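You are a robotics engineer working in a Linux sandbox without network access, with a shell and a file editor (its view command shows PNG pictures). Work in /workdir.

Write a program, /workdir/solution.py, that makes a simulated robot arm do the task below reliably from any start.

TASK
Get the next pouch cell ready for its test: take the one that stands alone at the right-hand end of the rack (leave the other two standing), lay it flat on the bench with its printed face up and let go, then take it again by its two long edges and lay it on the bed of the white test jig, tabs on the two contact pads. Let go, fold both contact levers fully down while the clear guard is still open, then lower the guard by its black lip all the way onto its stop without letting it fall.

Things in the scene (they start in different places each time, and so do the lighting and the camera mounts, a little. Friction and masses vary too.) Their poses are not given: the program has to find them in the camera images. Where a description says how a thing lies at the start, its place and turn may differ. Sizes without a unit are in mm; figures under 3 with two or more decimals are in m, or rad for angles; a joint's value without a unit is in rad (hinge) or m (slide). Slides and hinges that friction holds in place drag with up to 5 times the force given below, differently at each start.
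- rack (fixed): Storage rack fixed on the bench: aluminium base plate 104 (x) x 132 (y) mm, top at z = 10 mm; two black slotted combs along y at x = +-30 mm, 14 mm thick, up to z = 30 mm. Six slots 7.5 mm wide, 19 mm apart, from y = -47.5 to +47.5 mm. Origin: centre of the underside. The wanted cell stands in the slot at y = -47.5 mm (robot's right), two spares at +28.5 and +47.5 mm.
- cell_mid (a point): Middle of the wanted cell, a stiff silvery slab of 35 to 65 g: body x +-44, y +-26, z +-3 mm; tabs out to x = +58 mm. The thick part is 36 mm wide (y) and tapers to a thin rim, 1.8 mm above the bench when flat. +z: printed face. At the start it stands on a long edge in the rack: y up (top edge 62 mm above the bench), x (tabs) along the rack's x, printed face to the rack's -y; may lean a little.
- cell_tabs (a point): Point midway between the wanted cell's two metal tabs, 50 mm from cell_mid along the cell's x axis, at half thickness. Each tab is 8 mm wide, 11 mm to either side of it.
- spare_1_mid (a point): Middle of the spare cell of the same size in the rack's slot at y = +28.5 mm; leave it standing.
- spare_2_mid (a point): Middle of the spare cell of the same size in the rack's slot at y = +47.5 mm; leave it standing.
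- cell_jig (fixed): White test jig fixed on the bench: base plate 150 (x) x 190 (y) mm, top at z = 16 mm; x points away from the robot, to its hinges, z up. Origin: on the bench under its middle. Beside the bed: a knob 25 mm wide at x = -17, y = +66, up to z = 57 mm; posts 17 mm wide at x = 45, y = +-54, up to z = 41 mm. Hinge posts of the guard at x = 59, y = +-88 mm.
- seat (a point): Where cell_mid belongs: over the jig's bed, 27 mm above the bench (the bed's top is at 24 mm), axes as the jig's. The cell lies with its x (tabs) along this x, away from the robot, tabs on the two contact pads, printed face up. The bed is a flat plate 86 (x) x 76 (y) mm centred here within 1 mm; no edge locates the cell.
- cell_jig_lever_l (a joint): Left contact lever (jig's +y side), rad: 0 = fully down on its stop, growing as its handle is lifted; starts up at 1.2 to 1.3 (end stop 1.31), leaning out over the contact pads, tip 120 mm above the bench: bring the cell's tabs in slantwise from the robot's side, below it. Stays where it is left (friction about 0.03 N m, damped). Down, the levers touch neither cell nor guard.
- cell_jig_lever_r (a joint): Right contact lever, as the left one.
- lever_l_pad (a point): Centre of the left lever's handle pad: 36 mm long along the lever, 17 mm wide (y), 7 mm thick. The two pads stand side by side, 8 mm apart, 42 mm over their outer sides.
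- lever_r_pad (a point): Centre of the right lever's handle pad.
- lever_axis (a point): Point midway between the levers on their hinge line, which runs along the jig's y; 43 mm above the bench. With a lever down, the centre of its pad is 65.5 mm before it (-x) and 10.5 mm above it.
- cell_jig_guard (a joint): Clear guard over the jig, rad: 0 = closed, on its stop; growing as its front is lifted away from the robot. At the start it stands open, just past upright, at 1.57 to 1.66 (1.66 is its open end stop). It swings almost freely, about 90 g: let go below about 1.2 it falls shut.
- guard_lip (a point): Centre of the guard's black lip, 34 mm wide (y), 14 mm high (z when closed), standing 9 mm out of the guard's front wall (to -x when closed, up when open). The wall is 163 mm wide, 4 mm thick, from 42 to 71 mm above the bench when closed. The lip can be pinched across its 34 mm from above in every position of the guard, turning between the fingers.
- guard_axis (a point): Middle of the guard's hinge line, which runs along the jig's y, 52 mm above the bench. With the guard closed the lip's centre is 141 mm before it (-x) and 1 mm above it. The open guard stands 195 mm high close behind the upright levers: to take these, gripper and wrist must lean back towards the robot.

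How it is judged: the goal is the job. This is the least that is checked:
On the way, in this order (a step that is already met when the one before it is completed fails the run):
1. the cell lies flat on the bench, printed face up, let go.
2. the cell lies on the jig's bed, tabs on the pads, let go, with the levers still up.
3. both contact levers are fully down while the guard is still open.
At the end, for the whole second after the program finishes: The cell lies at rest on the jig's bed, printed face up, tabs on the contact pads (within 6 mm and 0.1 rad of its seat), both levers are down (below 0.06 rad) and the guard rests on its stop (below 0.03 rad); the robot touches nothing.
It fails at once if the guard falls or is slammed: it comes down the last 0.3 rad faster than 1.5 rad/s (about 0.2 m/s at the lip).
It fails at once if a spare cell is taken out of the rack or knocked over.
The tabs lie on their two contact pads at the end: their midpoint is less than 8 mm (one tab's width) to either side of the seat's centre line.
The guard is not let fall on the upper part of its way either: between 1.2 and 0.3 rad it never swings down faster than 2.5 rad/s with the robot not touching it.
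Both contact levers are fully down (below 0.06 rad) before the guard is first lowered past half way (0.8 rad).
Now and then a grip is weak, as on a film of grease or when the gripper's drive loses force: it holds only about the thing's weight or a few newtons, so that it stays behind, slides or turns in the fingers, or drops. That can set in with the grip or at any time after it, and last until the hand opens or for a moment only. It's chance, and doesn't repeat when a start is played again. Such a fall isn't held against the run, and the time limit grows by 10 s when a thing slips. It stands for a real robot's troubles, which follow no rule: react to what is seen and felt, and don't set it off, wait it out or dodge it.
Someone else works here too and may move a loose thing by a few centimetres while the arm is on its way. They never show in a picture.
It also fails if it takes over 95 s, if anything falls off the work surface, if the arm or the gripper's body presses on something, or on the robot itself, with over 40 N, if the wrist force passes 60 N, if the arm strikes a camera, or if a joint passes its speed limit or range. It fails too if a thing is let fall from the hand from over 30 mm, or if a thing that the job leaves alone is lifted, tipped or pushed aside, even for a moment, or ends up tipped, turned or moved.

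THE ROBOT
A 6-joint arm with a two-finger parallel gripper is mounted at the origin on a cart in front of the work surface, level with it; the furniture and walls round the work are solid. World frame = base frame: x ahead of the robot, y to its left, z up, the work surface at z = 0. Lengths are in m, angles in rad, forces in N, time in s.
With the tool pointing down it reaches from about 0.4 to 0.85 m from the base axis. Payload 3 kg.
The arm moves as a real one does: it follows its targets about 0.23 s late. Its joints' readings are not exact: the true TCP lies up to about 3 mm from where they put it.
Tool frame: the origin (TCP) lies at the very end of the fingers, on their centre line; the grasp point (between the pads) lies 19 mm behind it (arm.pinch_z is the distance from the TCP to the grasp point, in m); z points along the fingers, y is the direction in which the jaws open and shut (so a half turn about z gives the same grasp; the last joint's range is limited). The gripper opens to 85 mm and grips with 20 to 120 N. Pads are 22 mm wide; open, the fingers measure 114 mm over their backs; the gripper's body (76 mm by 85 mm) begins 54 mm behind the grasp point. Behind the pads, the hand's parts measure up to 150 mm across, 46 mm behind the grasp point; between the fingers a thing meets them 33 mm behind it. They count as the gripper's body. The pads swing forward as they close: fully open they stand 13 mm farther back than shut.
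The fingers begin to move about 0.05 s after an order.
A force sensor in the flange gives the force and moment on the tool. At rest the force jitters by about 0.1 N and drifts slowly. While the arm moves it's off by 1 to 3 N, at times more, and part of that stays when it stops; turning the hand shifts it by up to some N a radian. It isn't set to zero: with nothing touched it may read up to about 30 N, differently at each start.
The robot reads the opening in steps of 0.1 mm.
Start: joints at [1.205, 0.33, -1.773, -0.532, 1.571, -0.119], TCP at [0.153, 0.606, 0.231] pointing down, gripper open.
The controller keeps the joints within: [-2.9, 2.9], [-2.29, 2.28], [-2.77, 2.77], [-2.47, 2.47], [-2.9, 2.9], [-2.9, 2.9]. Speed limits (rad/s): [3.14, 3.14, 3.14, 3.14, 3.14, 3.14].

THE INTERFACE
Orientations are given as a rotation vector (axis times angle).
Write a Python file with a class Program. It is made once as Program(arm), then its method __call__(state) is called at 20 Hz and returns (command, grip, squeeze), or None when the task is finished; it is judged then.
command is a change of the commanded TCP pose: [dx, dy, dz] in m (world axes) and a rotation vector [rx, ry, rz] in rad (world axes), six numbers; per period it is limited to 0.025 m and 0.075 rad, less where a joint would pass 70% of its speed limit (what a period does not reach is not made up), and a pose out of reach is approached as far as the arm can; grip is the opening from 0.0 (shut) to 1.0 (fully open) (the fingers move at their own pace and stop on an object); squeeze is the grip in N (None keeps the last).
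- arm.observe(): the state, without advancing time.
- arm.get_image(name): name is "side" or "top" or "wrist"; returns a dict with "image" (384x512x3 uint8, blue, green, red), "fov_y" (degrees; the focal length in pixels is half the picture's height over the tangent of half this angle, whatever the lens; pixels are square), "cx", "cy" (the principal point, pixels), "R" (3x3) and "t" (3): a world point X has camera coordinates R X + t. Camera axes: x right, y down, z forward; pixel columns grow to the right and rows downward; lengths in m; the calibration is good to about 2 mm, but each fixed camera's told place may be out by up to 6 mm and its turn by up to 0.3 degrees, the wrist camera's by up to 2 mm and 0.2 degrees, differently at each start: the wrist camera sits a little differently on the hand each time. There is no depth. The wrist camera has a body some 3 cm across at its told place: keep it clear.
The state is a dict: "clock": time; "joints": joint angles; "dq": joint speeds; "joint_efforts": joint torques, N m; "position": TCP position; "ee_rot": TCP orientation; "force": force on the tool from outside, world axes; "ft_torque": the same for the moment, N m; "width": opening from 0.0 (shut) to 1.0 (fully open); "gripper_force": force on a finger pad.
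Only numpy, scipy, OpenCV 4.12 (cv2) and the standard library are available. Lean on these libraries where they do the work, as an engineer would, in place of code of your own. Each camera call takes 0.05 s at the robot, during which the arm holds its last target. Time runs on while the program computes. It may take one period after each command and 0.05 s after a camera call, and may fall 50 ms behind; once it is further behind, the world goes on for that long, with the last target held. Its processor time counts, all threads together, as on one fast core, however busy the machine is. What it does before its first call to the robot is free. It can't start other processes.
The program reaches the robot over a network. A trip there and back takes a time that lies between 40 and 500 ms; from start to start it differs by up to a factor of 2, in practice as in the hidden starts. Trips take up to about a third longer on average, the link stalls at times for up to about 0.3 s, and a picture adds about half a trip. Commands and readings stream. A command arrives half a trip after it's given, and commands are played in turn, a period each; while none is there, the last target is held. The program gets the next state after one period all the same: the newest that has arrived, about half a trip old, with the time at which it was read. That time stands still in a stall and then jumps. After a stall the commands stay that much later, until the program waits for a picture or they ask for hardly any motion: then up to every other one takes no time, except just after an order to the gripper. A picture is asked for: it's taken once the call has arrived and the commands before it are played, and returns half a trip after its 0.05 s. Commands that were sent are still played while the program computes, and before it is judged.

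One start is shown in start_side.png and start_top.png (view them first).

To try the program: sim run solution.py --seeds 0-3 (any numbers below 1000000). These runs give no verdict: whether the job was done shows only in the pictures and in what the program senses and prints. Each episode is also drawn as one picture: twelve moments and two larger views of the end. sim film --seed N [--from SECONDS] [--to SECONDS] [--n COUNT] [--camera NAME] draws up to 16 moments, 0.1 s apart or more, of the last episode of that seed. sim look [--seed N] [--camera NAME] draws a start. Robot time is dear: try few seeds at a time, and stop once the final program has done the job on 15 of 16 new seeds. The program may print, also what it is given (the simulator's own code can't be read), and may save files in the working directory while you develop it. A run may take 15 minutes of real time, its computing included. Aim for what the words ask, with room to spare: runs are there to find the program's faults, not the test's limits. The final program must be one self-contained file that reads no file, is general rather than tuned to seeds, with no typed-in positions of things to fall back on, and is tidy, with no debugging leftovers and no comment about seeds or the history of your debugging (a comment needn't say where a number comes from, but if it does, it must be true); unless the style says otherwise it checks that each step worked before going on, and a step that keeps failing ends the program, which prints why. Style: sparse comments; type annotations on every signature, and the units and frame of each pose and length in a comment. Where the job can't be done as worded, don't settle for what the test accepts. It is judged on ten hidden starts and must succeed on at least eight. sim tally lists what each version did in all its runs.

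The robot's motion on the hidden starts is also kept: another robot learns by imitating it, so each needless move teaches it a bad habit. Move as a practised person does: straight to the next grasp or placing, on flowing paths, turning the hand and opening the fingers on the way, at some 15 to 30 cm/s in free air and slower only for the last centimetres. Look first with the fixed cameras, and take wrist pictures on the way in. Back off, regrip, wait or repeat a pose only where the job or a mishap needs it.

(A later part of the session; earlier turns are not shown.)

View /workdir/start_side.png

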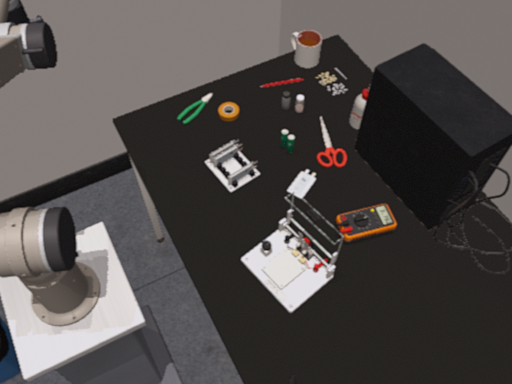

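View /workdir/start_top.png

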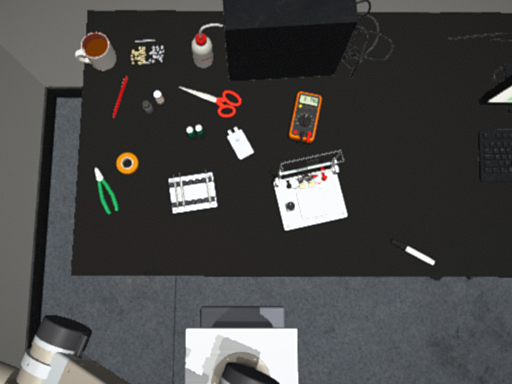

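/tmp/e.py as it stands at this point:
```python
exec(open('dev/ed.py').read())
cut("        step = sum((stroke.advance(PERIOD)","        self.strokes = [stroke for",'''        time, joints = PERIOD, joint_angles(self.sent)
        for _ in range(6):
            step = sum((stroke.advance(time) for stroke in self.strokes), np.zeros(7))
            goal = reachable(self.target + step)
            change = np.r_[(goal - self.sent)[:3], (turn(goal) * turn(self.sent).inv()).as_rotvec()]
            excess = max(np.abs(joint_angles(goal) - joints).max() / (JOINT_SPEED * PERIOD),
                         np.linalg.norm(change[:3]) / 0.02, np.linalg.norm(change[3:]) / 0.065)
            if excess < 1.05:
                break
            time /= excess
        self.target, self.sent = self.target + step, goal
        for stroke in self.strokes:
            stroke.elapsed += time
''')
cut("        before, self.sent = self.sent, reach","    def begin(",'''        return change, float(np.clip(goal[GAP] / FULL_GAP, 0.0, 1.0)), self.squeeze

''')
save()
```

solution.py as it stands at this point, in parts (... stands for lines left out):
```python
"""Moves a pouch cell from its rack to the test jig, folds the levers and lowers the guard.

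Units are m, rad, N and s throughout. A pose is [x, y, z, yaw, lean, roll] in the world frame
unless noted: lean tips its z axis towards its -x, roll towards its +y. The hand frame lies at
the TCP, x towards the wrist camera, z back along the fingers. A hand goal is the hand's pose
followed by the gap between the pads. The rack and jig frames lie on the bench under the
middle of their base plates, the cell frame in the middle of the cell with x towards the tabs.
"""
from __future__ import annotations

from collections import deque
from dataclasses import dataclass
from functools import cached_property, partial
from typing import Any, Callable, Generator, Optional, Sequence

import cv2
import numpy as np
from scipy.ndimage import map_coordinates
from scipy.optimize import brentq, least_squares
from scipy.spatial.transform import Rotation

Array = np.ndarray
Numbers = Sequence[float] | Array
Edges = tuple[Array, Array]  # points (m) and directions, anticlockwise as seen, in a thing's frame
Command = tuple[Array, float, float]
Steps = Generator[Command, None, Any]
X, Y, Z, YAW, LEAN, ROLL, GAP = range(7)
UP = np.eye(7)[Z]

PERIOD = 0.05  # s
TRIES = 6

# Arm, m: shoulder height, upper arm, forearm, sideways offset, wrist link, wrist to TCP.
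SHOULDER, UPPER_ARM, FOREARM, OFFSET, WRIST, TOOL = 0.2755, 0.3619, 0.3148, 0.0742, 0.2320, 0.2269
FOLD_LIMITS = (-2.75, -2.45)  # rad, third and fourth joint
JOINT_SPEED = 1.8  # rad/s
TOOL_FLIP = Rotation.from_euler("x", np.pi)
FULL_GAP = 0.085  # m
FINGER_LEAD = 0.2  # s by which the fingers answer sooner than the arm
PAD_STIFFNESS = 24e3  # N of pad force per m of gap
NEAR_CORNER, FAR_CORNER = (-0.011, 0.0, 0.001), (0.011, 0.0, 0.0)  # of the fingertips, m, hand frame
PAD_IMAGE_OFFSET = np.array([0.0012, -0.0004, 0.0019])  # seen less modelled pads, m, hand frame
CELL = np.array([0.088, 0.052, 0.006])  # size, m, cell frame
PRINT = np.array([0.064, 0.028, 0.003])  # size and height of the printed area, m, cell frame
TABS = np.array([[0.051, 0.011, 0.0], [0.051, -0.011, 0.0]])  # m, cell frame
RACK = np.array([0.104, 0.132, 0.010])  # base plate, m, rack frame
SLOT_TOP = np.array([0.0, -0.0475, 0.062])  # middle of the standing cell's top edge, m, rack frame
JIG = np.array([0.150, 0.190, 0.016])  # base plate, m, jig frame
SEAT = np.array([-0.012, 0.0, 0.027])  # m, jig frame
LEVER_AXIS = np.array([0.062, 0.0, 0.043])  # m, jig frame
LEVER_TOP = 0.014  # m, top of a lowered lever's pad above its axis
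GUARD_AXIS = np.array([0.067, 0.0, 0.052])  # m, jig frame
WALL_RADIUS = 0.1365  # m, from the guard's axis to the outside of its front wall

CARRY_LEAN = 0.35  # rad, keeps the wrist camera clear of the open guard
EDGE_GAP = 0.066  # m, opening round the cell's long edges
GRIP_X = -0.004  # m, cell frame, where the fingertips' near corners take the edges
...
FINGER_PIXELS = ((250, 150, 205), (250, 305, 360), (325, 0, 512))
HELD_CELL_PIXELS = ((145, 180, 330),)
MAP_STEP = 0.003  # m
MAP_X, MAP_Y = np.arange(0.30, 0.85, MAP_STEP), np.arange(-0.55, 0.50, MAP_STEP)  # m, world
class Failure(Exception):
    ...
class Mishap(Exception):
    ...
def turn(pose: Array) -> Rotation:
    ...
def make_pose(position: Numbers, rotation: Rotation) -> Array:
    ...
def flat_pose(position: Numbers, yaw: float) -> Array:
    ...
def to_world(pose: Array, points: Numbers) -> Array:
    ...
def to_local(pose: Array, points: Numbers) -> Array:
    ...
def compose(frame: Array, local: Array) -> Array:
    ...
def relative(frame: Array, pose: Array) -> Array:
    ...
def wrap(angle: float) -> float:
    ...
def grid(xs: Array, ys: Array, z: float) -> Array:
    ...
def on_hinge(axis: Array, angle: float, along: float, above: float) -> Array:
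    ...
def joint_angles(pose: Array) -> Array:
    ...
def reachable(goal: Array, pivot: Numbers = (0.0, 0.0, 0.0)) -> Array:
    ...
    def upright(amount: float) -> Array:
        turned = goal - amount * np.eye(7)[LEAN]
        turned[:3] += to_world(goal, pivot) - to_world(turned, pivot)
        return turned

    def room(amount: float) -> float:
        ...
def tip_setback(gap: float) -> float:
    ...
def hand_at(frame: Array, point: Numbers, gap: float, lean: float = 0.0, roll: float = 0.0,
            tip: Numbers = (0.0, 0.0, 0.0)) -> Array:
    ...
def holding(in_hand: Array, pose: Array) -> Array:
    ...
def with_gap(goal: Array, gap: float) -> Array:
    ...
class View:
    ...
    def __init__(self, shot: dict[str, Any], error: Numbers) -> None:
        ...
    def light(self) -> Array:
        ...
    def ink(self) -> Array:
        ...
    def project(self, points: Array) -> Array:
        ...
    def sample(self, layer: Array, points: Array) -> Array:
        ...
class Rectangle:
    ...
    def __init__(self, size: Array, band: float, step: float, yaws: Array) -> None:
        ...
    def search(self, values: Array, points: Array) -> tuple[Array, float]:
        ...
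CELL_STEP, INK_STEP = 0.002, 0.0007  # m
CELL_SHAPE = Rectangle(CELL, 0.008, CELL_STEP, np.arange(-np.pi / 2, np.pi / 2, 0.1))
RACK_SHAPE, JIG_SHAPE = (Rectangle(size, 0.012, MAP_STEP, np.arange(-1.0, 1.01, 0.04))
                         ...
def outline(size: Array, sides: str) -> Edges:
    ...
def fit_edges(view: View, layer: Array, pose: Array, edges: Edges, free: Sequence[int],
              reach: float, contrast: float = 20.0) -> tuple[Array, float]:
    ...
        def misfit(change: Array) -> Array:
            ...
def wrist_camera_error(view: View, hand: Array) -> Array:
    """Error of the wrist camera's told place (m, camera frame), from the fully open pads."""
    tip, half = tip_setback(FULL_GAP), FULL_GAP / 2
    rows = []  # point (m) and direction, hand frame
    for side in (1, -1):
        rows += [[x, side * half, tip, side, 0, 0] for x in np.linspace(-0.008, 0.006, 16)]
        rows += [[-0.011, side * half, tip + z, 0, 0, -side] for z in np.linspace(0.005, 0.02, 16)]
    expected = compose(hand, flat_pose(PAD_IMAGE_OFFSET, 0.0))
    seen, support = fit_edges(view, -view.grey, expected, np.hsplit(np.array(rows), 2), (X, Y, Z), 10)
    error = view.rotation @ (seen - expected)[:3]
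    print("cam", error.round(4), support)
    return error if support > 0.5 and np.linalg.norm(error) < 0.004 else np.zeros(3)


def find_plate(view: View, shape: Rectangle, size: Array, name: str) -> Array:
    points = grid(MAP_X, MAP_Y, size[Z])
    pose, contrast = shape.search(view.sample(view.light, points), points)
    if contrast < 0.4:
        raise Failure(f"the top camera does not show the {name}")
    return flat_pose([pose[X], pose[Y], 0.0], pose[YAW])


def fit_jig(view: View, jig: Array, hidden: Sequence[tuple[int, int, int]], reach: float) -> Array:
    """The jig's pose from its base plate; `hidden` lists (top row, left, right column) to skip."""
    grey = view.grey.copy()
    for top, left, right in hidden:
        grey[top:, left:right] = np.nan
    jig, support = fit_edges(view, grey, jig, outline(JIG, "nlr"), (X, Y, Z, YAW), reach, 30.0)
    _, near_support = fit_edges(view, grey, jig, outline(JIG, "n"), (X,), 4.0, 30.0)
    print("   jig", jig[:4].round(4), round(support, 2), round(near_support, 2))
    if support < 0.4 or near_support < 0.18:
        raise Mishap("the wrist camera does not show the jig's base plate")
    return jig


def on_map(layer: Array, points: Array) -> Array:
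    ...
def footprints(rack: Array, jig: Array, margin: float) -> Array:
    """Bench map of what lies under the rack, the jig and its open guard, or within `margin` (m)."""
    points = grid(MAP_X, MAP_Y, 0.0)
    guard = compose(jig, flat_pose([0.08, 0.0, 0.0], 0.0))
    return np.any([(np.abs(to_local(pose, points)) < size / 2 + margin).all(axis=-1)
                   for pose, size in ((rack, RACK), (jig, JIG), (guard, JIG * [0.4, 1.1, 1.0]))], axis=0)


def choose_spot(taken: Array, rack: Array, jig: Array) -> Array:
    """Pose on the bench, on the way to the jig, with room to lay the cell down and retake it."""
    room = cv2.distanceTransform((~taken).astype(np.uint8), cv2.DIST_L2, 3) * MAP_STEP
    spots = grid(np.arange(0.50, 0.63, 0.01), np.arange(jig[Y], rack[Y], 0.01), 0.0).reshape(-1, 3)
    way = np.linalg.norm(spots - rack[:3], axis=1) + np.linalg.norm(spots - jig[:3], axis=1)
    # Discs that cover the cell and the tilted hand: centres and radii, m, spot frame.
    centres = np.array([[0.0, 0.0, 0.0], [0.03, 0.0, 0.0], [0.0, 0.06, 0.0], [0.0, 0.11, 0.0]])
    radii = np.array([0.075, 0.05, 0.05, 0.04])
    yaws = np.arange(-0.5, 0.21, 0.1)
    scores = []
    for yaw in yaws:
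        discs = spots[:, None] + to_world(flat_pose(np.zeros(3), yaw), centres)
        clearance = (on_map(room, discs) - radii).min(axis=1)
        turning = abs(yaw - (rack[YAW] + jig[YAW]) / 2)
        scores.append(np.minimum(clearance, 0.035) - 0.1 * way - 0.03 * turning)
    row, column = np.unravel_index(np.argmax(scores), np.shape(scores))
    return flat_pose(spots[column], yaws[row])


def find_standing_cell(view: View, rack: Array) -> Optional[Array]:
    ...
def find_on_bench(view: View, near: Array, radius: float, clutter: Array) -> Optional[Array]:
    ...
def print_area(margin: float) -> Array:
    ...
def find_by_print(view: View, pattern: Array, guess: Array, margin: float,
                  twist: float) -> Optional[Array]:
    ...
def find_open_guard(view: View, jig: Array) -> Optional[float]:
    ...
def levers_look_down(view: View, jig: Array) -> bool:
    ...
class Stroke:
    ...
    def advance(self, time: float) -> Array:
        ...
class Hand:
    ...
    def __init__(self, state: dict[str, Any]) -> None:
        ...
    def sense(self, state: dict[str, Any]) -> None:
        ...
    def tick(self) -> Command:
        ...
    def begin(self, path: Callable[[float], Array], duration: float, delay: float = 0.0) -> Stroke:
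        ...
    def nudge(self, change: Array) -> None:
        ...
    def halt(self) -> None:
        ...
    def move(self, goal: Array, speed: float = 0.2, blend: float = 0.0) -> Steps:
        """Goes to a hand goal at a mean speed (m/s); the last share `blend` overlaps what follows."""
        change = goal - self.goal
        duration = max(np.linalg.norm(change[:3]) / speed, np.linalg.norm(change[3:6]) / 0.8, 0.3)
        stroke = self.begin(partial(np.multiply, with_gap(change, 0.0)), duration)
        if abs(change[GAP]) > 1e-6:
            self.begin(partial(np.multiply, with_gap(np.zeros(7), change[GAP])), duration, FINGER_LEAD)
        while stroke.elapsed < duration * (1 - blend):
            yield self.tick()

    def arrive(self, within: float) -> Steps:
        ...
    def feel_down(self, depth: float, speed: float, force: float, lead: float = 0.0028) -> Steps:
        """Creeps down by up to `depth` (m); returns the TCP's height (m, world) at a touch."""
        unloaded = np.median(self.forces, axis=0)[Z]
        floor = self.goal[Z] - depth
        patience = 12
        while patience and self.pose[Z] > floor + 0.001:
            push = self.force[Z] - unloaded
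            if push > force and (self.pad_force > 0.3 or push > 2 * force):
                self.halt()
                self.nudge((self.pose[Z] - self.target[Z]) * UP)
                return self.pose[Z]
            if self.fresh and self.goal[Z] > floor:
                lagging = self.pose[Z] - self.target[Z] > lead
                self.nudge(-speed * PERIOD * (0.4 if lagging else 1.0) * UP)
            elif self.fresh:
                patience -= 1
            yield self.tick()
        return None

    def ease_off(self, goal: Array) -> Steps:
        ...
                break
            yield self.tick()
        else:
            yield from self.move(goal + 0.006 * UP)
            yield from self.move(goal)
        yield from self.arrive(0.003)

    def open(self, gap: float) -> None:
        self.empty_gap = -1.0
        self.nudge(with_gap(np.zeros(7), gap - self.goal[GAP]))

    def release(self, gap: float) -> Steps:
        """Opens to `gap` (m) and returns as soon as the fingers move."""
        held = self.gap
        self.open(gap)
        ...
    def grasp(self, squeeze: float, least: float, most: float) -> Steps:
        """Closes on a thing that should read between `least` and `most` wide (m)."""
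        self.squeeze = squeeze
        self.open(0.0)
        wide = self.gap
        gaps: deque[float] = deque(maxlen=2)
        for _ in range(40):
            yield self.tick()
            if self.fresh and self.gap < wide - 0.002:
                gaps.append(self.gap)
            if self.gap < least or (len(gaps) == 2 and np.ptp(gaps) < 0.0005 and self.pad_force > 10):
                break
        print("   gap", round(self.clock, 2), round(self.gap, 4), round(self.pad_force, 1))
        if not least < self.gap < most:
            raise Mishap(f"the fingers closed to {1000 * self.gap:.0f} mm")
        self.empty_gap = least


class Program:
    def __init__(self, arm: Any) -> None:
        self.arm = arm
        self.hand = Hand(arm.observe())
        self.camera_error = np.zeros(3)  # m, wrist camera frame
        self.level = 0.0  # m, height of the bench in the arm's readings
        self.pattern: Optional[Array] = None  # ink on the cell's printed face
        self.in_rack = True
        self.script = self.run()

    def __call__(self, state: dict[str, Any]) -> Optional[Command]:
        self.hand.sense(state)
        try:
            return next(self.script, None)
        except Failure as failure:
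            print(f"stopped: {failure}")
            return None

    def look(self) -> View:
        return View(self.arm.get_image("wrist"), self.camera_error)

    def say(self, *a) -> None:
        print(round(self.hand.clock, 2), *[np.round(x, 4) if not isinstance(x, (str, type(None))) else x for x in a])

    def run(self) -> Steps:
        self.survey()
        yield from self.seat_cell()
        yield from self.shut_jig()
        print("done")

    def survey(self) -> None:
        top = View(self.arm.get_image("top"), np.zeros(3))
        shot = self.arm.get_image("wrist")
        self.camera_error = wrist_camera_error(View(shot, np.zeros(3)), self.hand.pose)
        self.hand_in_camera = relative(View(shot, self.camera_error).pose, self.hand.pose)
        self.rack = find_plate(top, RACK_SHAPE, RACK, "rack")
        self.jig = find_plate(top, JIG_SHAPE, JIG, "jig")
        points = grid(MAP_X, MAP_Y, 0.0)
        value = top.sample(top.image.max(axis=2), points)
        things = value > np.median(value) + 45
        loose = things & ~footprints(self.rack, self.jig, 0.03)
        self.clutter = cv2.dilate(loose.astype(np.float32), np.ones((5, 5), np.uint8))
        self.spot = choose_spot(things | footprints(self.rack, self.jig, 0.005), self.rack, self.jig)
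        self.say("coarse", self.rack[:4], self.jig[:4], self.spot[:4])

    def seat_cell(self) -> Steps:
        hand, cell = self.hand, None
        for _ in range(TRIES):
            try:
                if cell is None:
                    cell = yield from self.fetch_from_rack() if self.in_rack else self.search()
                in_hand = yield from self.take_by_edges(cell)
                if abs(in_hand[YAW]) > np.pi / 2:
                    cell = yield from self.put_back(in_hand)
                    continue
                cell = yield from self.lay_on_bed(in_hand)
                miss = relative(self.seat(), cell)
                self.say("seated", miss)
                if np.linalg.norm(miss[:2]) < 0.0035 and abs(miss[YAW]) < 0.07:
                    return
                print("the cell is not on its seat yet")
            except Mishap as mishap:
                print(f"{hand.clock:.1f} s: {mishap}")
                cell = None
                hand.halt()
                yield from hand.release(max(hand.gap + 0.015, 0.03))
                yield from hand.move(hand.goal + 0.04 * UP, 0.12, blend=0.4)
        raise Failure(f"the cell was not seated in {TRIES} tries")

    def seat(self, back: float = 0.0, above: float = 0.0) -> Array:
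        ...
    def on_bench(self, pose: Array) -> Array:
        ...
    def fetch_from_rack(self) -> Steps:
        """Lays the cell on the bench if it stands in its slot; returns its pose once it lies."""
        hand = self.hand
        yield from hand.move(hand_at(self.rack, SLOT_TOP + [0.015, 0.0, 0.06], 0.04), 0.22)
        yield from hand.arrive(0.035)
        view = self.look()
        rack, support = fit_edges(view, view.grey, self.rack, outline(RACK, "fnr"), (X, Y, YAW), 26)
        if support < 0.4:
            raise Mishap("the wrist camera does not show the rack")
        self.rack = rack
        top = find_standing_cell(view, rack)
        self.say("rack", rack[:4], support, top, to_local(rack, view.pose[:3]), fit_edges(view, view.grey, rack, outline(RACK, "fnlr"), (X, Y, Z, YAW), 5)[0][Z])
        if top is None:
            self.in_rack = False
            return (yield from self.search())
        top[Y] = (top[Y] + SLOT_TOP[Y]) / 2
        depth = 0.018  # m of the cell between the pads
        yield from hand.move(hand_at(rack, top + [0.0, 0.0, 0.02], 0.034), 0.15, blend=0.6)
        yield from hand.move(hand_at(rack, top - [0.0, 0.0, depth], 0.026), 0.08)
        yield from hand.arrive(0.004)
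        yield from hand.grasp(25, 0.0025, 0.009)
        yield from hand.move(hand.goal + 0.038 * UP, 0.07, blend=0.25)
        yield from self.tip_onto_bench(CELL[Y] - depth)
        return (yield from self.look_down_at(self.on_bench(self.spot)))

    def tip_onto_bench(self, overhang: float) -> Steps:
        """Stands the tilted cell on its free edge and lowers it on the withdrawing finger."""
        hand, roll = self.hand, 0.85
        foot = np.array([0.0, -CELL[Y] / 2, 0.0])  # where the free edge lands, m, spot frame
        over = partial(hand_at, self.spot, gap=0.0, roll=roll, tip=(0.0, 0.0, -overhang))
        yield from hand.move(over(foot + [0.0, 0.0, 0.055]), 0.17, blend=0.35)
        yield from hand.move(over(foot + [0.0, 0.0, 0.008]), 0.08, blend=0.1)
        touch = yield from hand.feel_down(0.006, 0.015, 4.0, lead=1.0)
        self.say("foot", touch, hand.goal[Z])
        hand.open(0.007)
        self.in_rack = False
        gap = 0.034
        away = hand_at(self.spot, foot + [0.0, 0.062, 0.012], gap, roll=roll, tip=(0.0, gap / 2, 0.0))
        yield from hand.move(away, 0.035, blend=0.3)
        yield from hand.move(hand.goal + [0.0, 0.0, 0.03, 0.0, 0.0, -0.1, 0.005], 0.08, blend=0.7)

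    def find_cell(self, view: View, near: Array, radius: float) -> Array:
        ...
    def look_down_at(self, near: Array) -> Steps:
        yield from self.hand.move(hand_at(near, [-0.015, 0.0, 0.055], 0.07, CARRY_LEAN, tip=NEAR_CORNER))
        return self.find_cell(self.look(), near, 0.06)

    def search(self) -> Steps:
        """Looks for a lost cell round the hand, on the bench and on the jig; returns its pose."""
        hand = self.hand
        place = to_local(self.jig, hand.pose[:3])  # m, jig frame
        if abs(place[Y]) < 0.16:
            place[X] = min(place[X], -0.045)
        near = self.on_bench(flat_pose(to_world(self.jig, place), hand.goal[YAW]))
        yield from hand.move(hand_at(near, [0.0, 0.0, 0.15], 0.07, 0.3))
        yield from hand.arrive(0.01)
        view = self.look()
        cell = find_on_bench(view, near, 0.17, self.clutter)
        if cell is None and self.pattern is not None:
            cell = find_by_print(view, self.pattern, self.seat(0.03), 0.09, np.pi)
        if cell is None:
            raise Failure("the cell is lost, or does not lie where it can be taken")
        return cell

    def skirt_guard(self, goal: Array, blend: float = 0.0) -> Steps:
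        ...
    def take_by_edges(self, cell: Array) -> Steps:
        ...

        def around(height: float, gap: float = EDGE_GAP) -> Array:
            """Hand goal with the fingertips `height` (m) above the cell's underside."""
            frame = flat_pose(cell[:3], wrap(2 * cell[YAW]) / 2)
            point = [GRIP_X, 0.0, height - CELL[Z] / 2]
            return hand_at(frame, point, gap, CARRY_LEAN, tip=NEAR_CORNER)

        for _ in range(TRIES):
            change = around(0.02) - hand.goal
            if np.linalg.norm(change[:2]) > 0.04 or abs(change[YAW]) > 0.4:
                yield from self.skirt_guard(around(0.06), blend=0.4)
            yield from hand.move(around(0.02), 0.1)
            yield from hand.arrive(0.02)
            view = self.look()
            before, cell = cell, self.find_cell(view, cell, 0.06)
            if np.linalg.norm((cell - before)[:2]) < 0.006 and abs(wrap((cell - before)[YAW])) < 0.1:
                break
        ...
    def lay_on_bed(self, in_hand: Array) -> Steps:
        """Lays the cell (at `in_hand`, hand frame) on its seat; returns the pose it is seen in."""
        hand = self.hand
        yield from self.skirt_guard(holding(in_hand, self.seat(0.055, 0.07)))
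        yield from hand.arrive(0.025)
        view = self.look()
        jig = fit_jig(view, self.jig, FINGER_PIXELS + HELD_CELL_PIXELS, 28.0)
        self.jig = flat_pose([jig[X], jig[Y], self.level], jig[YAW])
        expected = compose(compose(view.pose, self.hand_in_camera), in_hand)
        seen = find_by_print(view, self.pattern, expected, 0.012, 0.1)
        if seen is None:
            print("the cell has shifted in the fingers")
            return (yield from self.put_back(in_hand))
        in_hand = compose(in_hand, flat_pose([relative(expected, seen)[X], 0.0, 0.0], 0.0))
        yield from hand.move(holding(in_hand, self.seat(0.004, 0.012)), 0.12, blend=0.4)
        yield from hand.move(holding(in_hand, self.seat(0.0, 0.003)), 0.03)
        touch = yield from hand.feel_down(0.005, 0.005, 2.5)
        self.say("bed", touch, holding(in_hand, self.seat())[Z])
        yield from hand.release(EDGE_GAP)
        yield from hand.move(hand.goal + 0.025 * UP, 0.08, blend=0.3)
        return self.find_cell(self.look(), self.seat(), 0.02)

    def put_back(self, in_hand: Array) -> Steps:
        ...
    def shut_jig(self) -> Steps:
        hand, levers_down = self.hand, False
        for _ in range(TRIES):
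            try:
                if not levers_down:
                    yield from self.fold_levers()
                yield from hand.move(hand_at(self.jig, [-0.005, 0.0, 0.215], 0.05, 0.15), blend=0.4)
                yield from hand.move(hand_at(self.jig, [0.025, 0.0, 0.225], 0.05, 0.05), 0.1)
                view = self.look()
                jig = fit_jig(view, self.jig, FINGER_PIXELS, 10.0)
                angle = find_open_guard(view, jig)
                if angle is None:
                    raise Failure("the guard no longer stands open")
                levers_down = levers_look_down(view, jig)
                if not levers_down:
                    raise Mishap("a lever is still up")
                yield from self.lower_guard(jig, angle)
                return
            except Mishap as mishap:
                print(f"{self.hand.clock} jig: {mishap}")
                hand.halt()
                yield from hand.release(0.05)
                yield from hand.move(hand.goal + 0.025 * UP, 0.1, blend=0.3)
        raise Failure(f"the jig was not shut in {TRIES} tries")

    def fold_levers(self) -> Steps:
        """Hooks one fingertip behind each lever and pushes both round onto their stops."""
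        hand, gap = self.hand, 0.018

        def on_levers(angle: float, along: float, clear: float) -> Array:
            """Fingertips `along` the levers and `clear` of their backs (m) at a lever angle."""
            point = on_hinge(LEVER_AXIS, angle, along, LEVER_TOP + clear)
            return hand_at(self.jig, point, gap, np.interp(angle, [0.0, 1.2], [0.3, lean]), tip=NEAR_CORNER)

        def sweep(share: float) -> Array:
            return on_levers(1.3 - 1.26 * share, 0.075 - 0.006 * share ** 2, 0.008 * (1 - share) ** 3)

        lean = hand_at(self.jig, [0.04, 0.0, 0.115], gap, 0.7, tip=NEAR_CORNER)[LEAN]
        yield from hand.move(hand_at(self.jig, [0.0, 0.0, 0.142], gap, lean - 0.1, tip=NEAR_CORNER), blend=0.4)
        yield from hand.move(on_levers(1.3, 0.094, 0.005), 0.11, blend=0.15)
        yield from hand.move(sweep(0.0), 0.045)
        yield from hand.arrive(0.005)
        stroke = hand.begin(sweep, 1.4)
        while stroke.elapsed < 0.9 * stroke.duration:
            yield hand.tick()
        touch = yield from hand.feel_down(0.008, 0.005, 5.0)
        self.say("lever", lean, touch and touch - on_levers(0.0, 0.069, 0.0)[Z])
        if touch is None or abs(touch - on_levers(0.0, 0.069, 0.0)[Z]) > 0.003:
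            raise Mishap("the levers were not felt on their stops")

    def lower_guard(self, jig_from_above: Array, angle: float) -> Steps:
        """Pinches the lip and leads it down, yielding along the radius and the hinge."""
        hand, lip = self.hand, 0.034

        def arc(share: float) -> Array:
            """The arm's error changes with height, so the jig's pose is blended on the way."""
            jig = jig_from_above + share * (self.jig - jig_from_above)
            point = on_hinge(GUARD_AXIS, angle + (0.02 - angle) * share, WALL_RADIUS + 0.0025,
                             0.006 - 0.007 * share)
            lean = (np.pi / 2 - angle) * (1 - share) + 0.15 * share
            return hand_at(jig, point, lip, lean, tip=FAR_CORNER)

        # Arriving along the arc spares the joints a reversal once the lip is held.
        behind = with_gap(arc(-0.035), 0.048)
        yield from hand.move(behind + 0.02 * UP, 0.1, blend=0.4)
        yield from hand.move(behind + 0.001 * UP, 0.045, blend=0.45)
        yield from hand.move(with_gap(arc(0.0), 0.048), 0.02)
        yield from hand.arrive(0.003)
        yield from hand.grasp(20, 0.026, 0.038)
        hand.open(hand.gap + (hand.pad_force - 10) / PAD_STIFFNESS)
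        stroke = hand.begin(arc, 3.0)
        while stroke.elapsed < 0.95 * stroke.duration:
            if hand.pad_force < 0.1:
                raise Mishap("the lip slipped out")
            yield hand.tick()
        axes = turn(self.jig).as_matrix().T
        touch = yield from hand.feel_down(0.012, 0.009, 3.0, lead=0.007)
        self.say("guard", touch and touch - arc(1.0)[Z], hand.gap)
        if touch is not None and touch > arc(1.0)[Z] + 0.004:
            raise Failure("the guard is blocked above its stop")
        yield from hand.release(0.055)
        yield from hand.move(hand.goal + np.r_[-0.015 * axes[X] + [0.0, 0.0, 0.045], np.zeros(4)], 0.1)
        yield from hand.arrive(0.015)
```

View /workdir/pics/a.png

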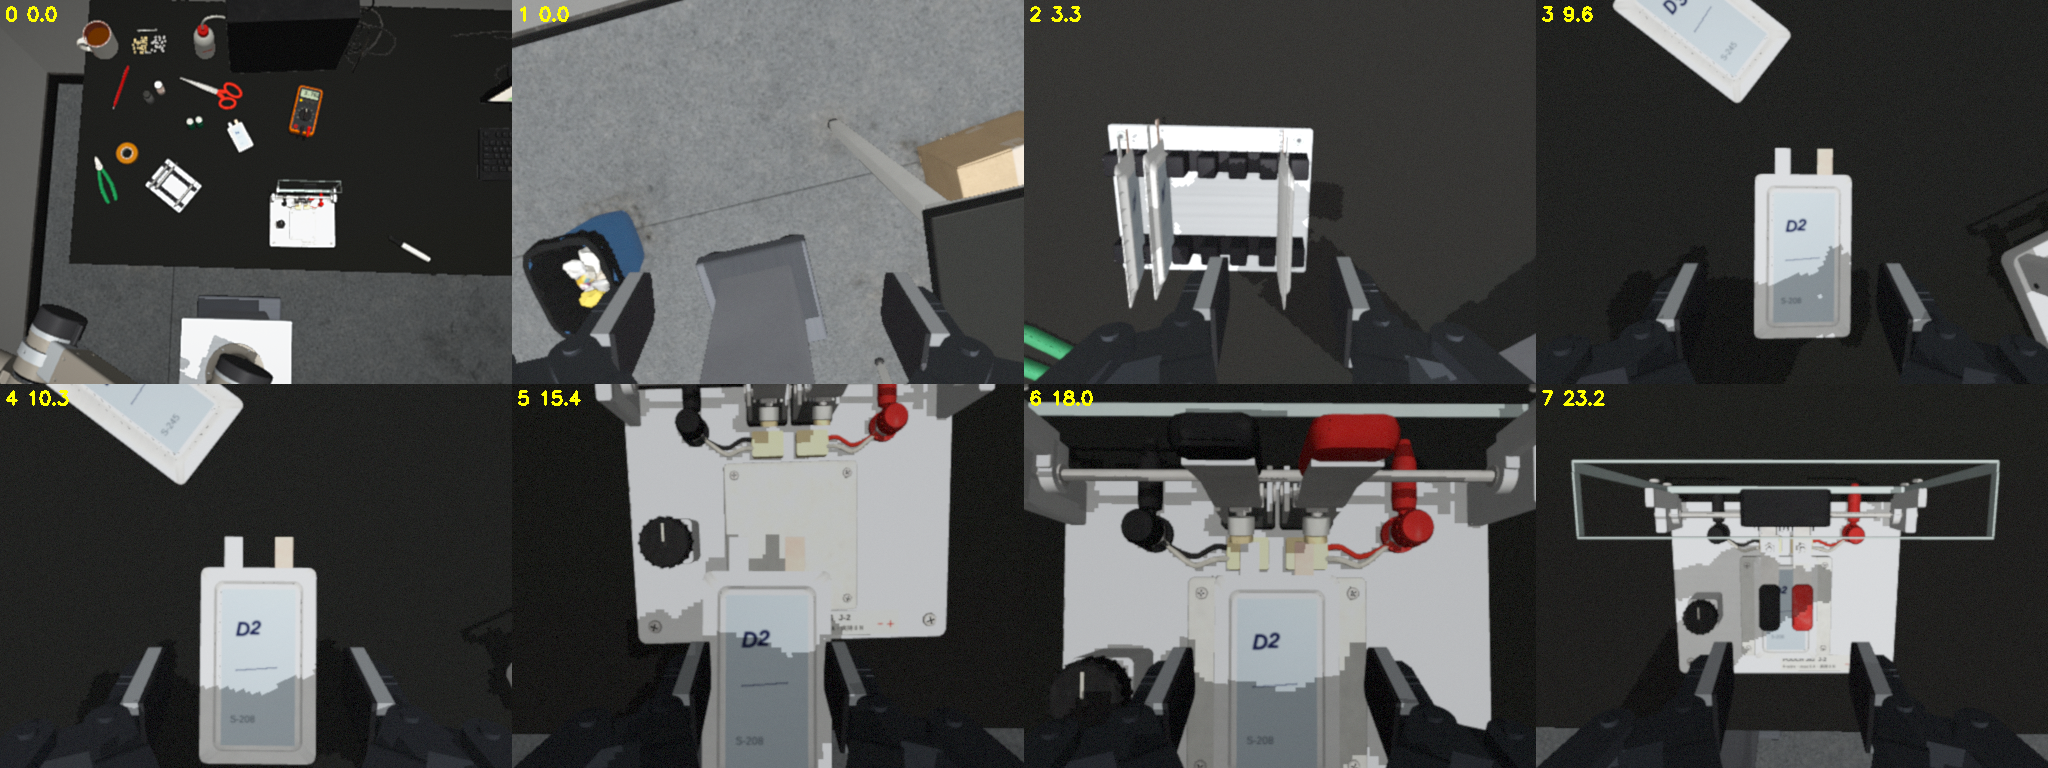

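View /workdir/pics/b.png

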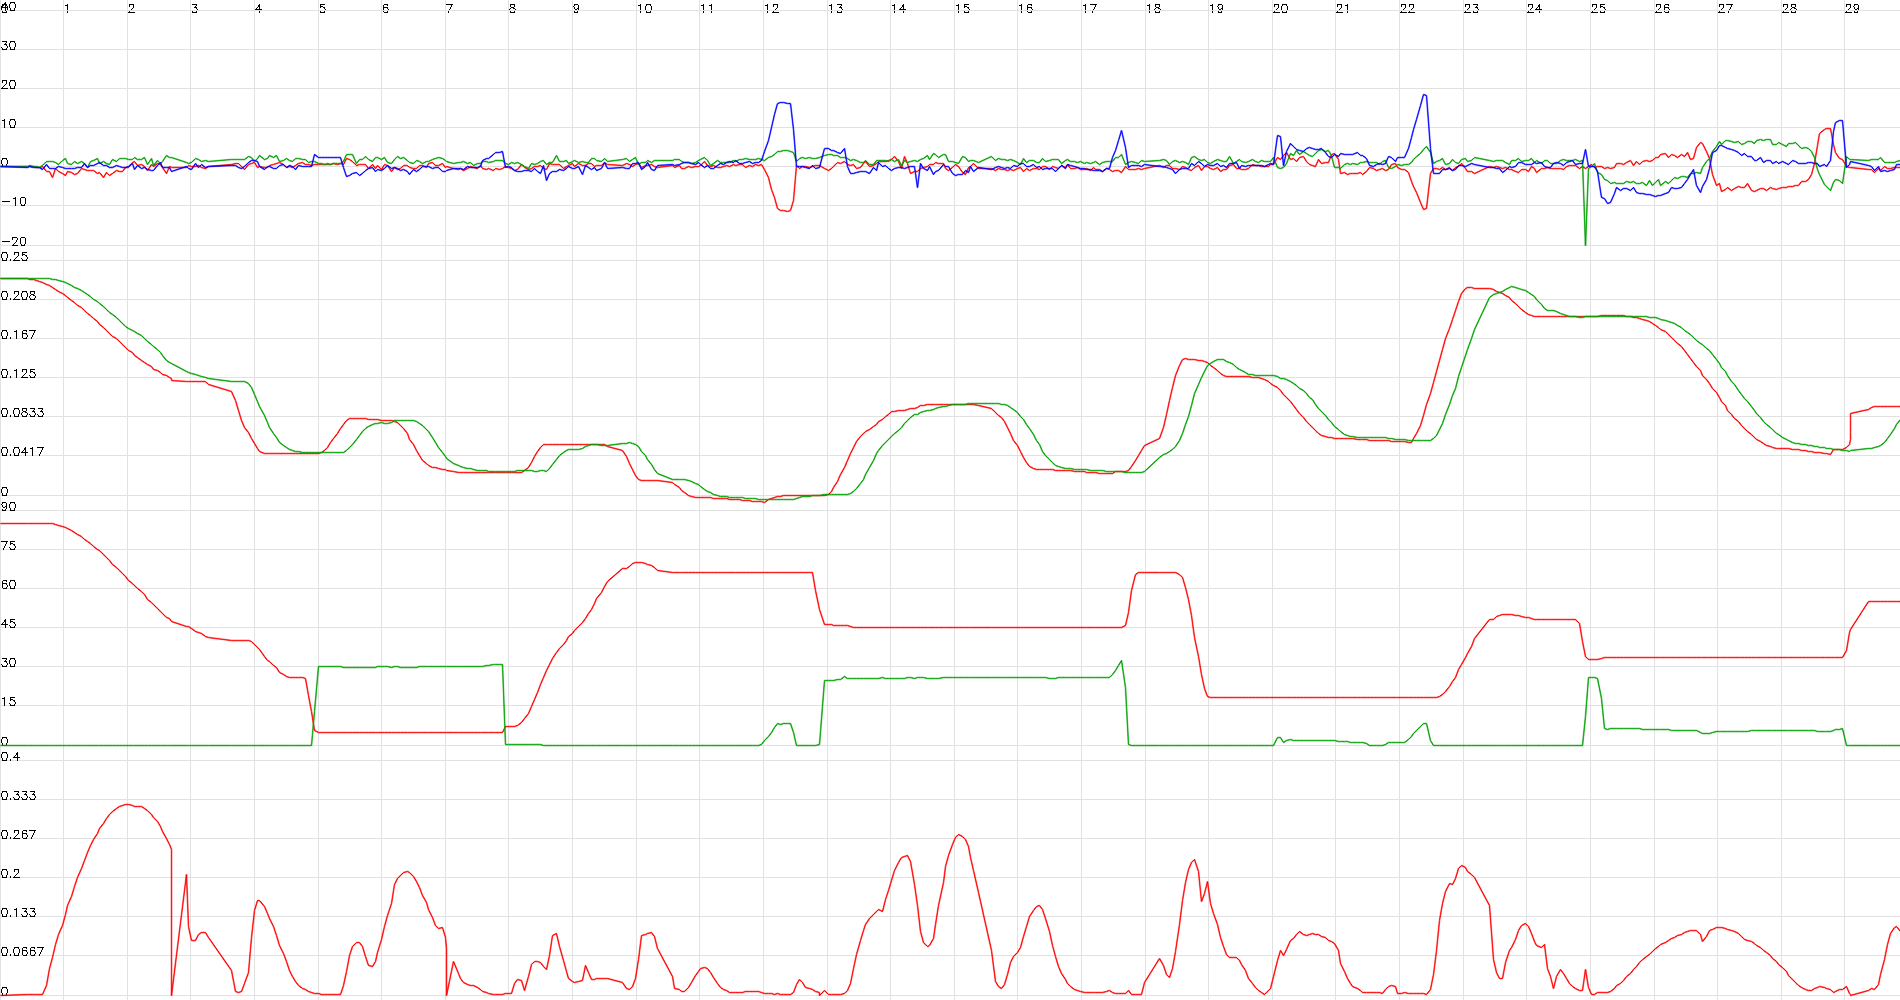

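```bash
cd /workdir && cp solution.py dev/solution_debug.py && cat > /tmp/e.py <<'E'
import re
exec(open('dev/ed.py').read())
cut("    def say(self","    def run(self)","")
s=re.sub(r'^ *self\.say\(.*\n','',s,flags=re.M)
s=re.sub(r'^ *print\("(   |cam).*\n','',s,flags=re.M)
rep("touch = yield from hand.feel_down(0.006, 0.015, 4.0, lead=1.0)","yield from hand.feel_down(0.006, 0.015, 4.0, lead=np.inf)")
rep("touch = yield from hand.feel_down(0.005, 0.005, 2.5)","yield from hand.feel_down(0.005, 0.005, 2.5)")
rep('''Edges = tuple[Array, Array]  # points (m) and directions, anticlockwise as seen, in a thing's frame''',
    '''Edges = tuple[Array, Array]  # points (m) and anticlockwise directions, in a thing's frame''')
rep('''LEVER_AXIS = np''','''KNOB = np.array([-0.012, 0.065, 0.057])  # middle of its top, m, jig frame
LEVER_AXIS = np''')
rep('''    seen, support = fit_edges(view, -view.grey, expected, np.hsplit(np.array(rows), 2), (X, Y, Z), 10)
''','''    points, tangents = np.hsplit(np.array(rows), 2)
    seen, support = fit_edges(view, -view.grey, expected, (points, tangents), (X, Y, Z), 10)
''')
rep('''def find_plate(view: View, shape: Rectangle, size: Array, name: str) -> Array:
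''','''def find_plate(view: View, shape: Rectangle, size: Array, name: str) -> Array:
    """World pose of a base plate of `size` (m)."""
''')
rep('''"""The jig's pose from its base plate; `hidden` lists (top row, left, right column) to skip."""''',
    '''"""The jig's world pose from its base plate, without the `hidden` parts of the picture."""''')
cut('''    """Bench map of what lies under''','''def choose_spot''','''    """Bench map of what lies within `margin` (m) of the rack, the jig or its open guard."""
    points = grid(MAP_X, MAP_Y, 0.0)
    guard = compose(jig, flat_pose([0.08, 0.0, 0.0], 0.0))
    boxes = ((rack, RACK), (jig, JIG), (guard, JIG * [0.4, 1.1, 1.0]))
    return np.any([(np.abs(to_local(pose, points)) < size / 2 + margin).all(axis=-1)
                   for pose, size in boxes], axis=0)


def fingers_fit(cell: Array, rack: Array, jig: Array) -> bool:
    """Whether the fingers can come down beside the long edges of the cell (world poses)."""
    places = to_world(cell, grid(np.array([-0.012, 0.015]), np.linspace(-0.042, 0.042, 5), 0.0))
    if cell[Z] < JIG[Z]:
        return not on_map(footprints(rack, jig, 0.0), places).any()
    return np.linalg.norm((to_local(jig, places) - KNOB)[..., :2], axis=-1).min() > 0.016


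''')
rep('''        """Goes to a hand goal at a mean speed (m/s); the last share `blend` overlaps what follows."""
        change = goal - self.goal
        duration = max(np.linalg.norm(change[:3]) / speed, np.linalg.norm(change[3:6]) / 0.8, 0.3)
        stroke = self.begin(partial(np.multiply, with_gap(change, 0.0)), duration)
        if abs(change[GAP]) > 1e-6:
            self.begin(partial(np.multiply, with_gap(np.zeros(7), change[GAP])), duration, FINGER_LEAD)
''','''        """Goes to a hand goal at a mean speed (m/s); the share `blend` overlaps the next move."""
        change = goal - self.goal
        duration = max(np.linalg.norm(change[:3]) / speed, np.linalg.norm(change[3:6]) / 0.8, 0.3)
        stroke = self.begin(partial(np.multiply, with_gap(change, 0.0)), duration)
        if abs(change[GAP]) > 1e-6:
            self.begin(partial(np.multiply, change[GAP] * WIDER), duration, FINGER_LEAD)
''')
rep("UP = np.eye(7)[Z]","UP, BACK, WIDER = np.eye(7)[[Z, LEAN, GAP]]")
rep("amount * np.eye(7)[LEAN]","amount * BACK")
rep("self.nudge(with_gap(np.zeros(7), gap - self.goal[GAP]))","self.nudge((gap - self.goal[GAP]) * WIDER)")
rep('''        """Creeps down by up to `depth` (m); returns the TCP's height (m, world) at a touch."""
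''','''        """Creeps down by up to `depth` (m); returns the TCP's height (m, world) at a touch.

        It slows from `speed` (m/s) while the target is more than `lead` (m) below the TCP.
        """
''')
rep('''            if self.gap < least or (len(gaps) == 2 and np.ptp(gaps) < 0.0005 and self.pad_force > 10):
''','''            steady = len(gaps) == 2 and np.ptp(gaps) < 0.0005
            if self.gap < least or (steady and self.pad_force > 10):
''')
rep('''    def open(self, gap: float) -> None:
''','''    def open(self, gap: float) -> None:
        """Orders the fingers to `gap` (m)."""
''')
rep('''class Program:
''','''class Program:
    rack: Array  # world pose
    jig: Array  # world pose
    spot: Array  # world pose of the place on the bench for the cell
    clutter: Array  # bench map of the things that are not the cell
    hand_in_camera: Array  # pose, wrist camera frame

''')
rep('''        loose = things & ~footprints(self.rack, self.jig, 0.03)
        self.clutter = cv2.dilate(loose.astype(np.float32), np.ones((5, 5), np.uint8))
        self.spot = choose_spot(things | footprints(self.rack, self.jig, 0.005), self.rack, self.jig)
''','''        fixed = footprints(self.rack, self.jig, 0.005)
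        loose = things & ~footprints(self.rack, self.jig, 0.03)
        self.clutter = cv2.dilate(loose.astype(np.float32), np.ones((5, 5), np.uint8)) + fixed
        self.spot = choose_spot(things | fixed, self.rack, self.jig)
''')
rep('''                print("the cell is not on its seat yet")
            except Mishap as mishap:
                print(f"{hand.clock:.1f} s: {mishap}")
                cell = None
                hand.halt()
                yield from hand.release(max(hand.gap + 0.015, 0.03))
                yield from hand.move(hand.goal + 0.04 * UP, 0.12, blend=0.4)
''','''                self.report("the cell is not on its seat yet")
            except Mishap as mishap:
                cell = None
                if np.linalg.norm((to_local(self.rack, hand.pose[:3]) - SLOT_TOP)[:2]) > 0.05:
                    self.in_rack = False
                yield from self.back_off(mishap, max(hand.gap + 0.015, 0.03))
''')
rep('''                print(f"{self.hand.clock} jig: {mishap}")
                hand.halt()
                yield from hand.release(0.05)
                yield from hand.move(hand.goal + 0.025 * UP, 0.1, blend=0.3)
''','''                yield from self.back_off(mishap, 0.05)
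''')
rep('''print("the cell has shifted in the fingers")''','''self.report("the cell has shifted in the fingers")''')
rep('''print(f"stopped: {failure}")''','''self.report(f"stopped: {failure}")''')
rep('''        print("done")
''','''        self.report("done")

    def back_off(self, mishap: Mishap, gap: float) -> Steps:
        """Stops, opens the fingers to `gap` (m) and rises clear."""
        self.report(str(mishap))
        self.hand.halt()
        yield from self.hand.release(gap)
        yield from self.hand.move(self.hand.goal + 0.035 * UP, 0.11, blend=0.35)
''')
rep('''    def look(self)''','''    def report(self, message: str) -> None:
        print(f"{self.hand.clock:.1f} s: {message}")

    def look(self)''')
rep('''        """Stands the tilted cell on its free edge and lowers it on the withdrawing finger."""''',
'''        """Stands the tilted cell on its free edge and lowers it on the withdrawing finger.

        That edge lies `overhang` (m) beyond the fingertips.
        """''')
rep('''        away = hand_at(self.spot, foot + [0.0, 0.062, 0.012], gap, roll=roll, tip=(0.0, gap / 2, 0.0))
''','''        lower_tip = (0.0, gap / 2, 0.0)  # m, hand axes
        away = hand_at(self.spot, foot + [0.0, 0.062, 0.012], gap, roll=roll, tip=lower_tip)
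''')
rep('''        yield from self.hand.move(hand_at(near, [-0.015, 0.0, 0.055], 0.07, CARRY_LEAN, tip=NEAR_CORNER))
''','''        """Goes above the world pose `near` and returns the cell's."""
        above = hand_at(near, [-0.015, 0.0, 0.055], 0.07, CARRY_LEAN, tip=NEAR_CORNER)
        yield from self.hand.move(above)
''')
rep('''        for _ in range(TRIES):
            change = around''','''        for _ in range(TRIES):
            if not fingers_fit(cell, self.rack, self.jig):
                raise Failure("there is no room for the fingers beside the cell")
            change = around''')
rep('''            if np.linalg.norm((cell - before)[:2]) < 0.006 and abs(wrap((cell - before)[YAW])) < 0.1:
''','''            moved = relative(before, cell)
            if np.linalg.norm(moved[:2]) < 0.006 and abs(moved[YAW]) < 0.1:
''')
rep('''            return hand_at(self.jig, point, gap, np.interp(angle, [0.0, 1.2], [0.3, lean]), tip=NEAR_CORNER)
''','''            return hook(point, lean=np.interp(angle, [0.0, 1.2], [0.3, lean]))
''')
rep('''        hand, gap = self.hand, 0.018
''','''        hand = self.hand
        hook = partial(hand_at, self.jig, gap=0.018, tip=NEAR_CORNER)
        lean = hook([0.04, 0.0, 0.115], lean=0.7)[LEAN]
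''')
cut('''        lean = hand_at(self.jig, [0.04''','''        yield from hand.move(on_levers(1.3, 0.094''','''        yield from hand.move(hook([0.0, 0.0, 0.142], lean=lean - 0.1), blend=0.4)
''')
rep('''"""Pinches the lip and leads it down, yielding along the radius and the hinge."""
        hand, lip = self.hand, 0.034''','''"""Pinches the lip lightly, so that it can turn, and leads it down from `angle` (rad)."""
        hand, lip = self.hand, 0.034  # m''')
rep('''        axes = turn(self.jig).as_matrix().T
''','')
rep('''        yield from hand.move(hand.goal + np.r_[-0.015 * axes[X] + [0.0, 0.0, 0.045], np.zeros(4)], 0.1)
''','''        clear = turn(self.jig).apply([-0.015, 0.0, 0.045])  # m, world
        yield from hand.move(hand.goal + np.r_[clear, np.zeros(4)], 0.1)
''')
rep('''                yield from hand.move(hand_at(self.jig, [-0.005, 0.0, 0.215], 0.05, 0.15), blend=0.4)
                yield from hand.move(hand_at(self.jig, [0.025, 0.0, 0.225], 0.05, 0.05), 0.1)
''','''                yield from hand.move(above([-0.005, 0.0, 0.215], lean=0.15), blend=0.4)
                yield from hand.move(above([0.025, 0.0, 0.225], lean=0.05), 0.1)
''')
rep('''        hand, levers_down = self.hand, False
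''','''        hand, levers_down = self.hand, False
        above = partial(hand_at, self.jig, gap=0.05)
''')
rep('''followed by the gap between the pads. The rack and jig frames lie on the bench under the
middle of their base plates, the cell frame in the middle of the cell with x towards the tabs.
''','''followed by the gap between the pads. The rack and jig frames lie on the bench under the
middle of their base plates, the cell frame in the middle of the cell with x towards the tabs.
A point passed to `hand_at` is in the frame passed with it.
''')
save()
E
python3 /tmp/e.py; awk 'length>100{print FILENAME": "FNR": "length}' solution.py; python3 -m pyflakes solution.py; grep -n "print(" solution.py; python3 dev/dry.py 3 1 | cut -c1-150
```

```text
solution.py: 42: 101
solution.py: 880: 102
400:def find_by_print(view: View, pattern: Array, guess: Array, margin: float,
615:        print(f"{self.hand.clock:.1f} s: {message}")
726:            cell = find_by_print(view, self.pattern, near, min(radius, 0.02), 0.3)
749:            cell = find_by_print(view, self.pattern, self.seat(0.03), 0.09, np.pi)
820:        seen = find_by_print(view, self.pattern, expected, 0.012, 0.1)
[ 0.54  0.2  -0.65] [ 0.44 -0.18  0.  ] [ 0.56  0.02 -0.5 ] q34 [-2.75 -2.45] v1.89 t23 link/wall 1@14.7 knuckle/knob 11@13.4 knuckle/wall 7@14.6
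[0.58 0.21 0.48] [ 0.42 -0.26  0.24] [ 0.51 -0.01  0.2 ] q34 [-2.75 -2.37] v1.88 t23 link/wall 4@14.9 knuckle/knob 11@13.6 knuckle/wall 9@14.9
[0.5 0.2 0.7] [ 0.42 -0.17 -0.05] [ 0.56  0.02 -0.4 ] q34 [-2.75 -2.45] v1.87 t23 link/wall 0@15.2 knuckle/knob 10@13.9 knuckle/wall 4@15.3
[ 0.42  0.2  -0.7 ] [ 0.42 -0.17  0.35] [ 0.54  0.06 -0.2 ] q34 [-2.75 -2.45] v1.89 t23 link/wall 4@14.7 knuckle/knob 11@13.4 knuckle/wall 9@14.7
[0.58 0.2  0.75] [ 0.59 -0.17  0.35] [0.5  0.01 0.2 ] q34 [-2.52 -2.3 ] v1.78 t22 link/wall 4@14.0 knuckle/knob 11@12.7 knuckle/wall 9@14.0
[0.39 0.22 0.75] [ 0.59 -0.17 -0.1 ] [0.57 0.12 0.2 ] q34 [-2.48 -2.11] v1.81 t22 link/wall 4@13.8 knuckle/knob 11@12.5 knuckle/wall 9@13.8
[0.5 0.2 0. ] [ 0.5  -0.17  0.  ] [ 0.56  0.03 -0.5 ] q34 [-2.68 -2.34] v1.88 t22 link/wall 4@14.2 knuckle/knob 11@12.9 knuckle/wall 9@14.2
[0.41 0.23 0.48] [ 0.52 -0.31  0.1 ] [ 0.5  -0.09  0.2 ] q34 [-2.64 -2.21] v1.80 t22 link/wall 4@14.0 knuckle/knob 11@12.7 knuckle/wall 9@14.0
```

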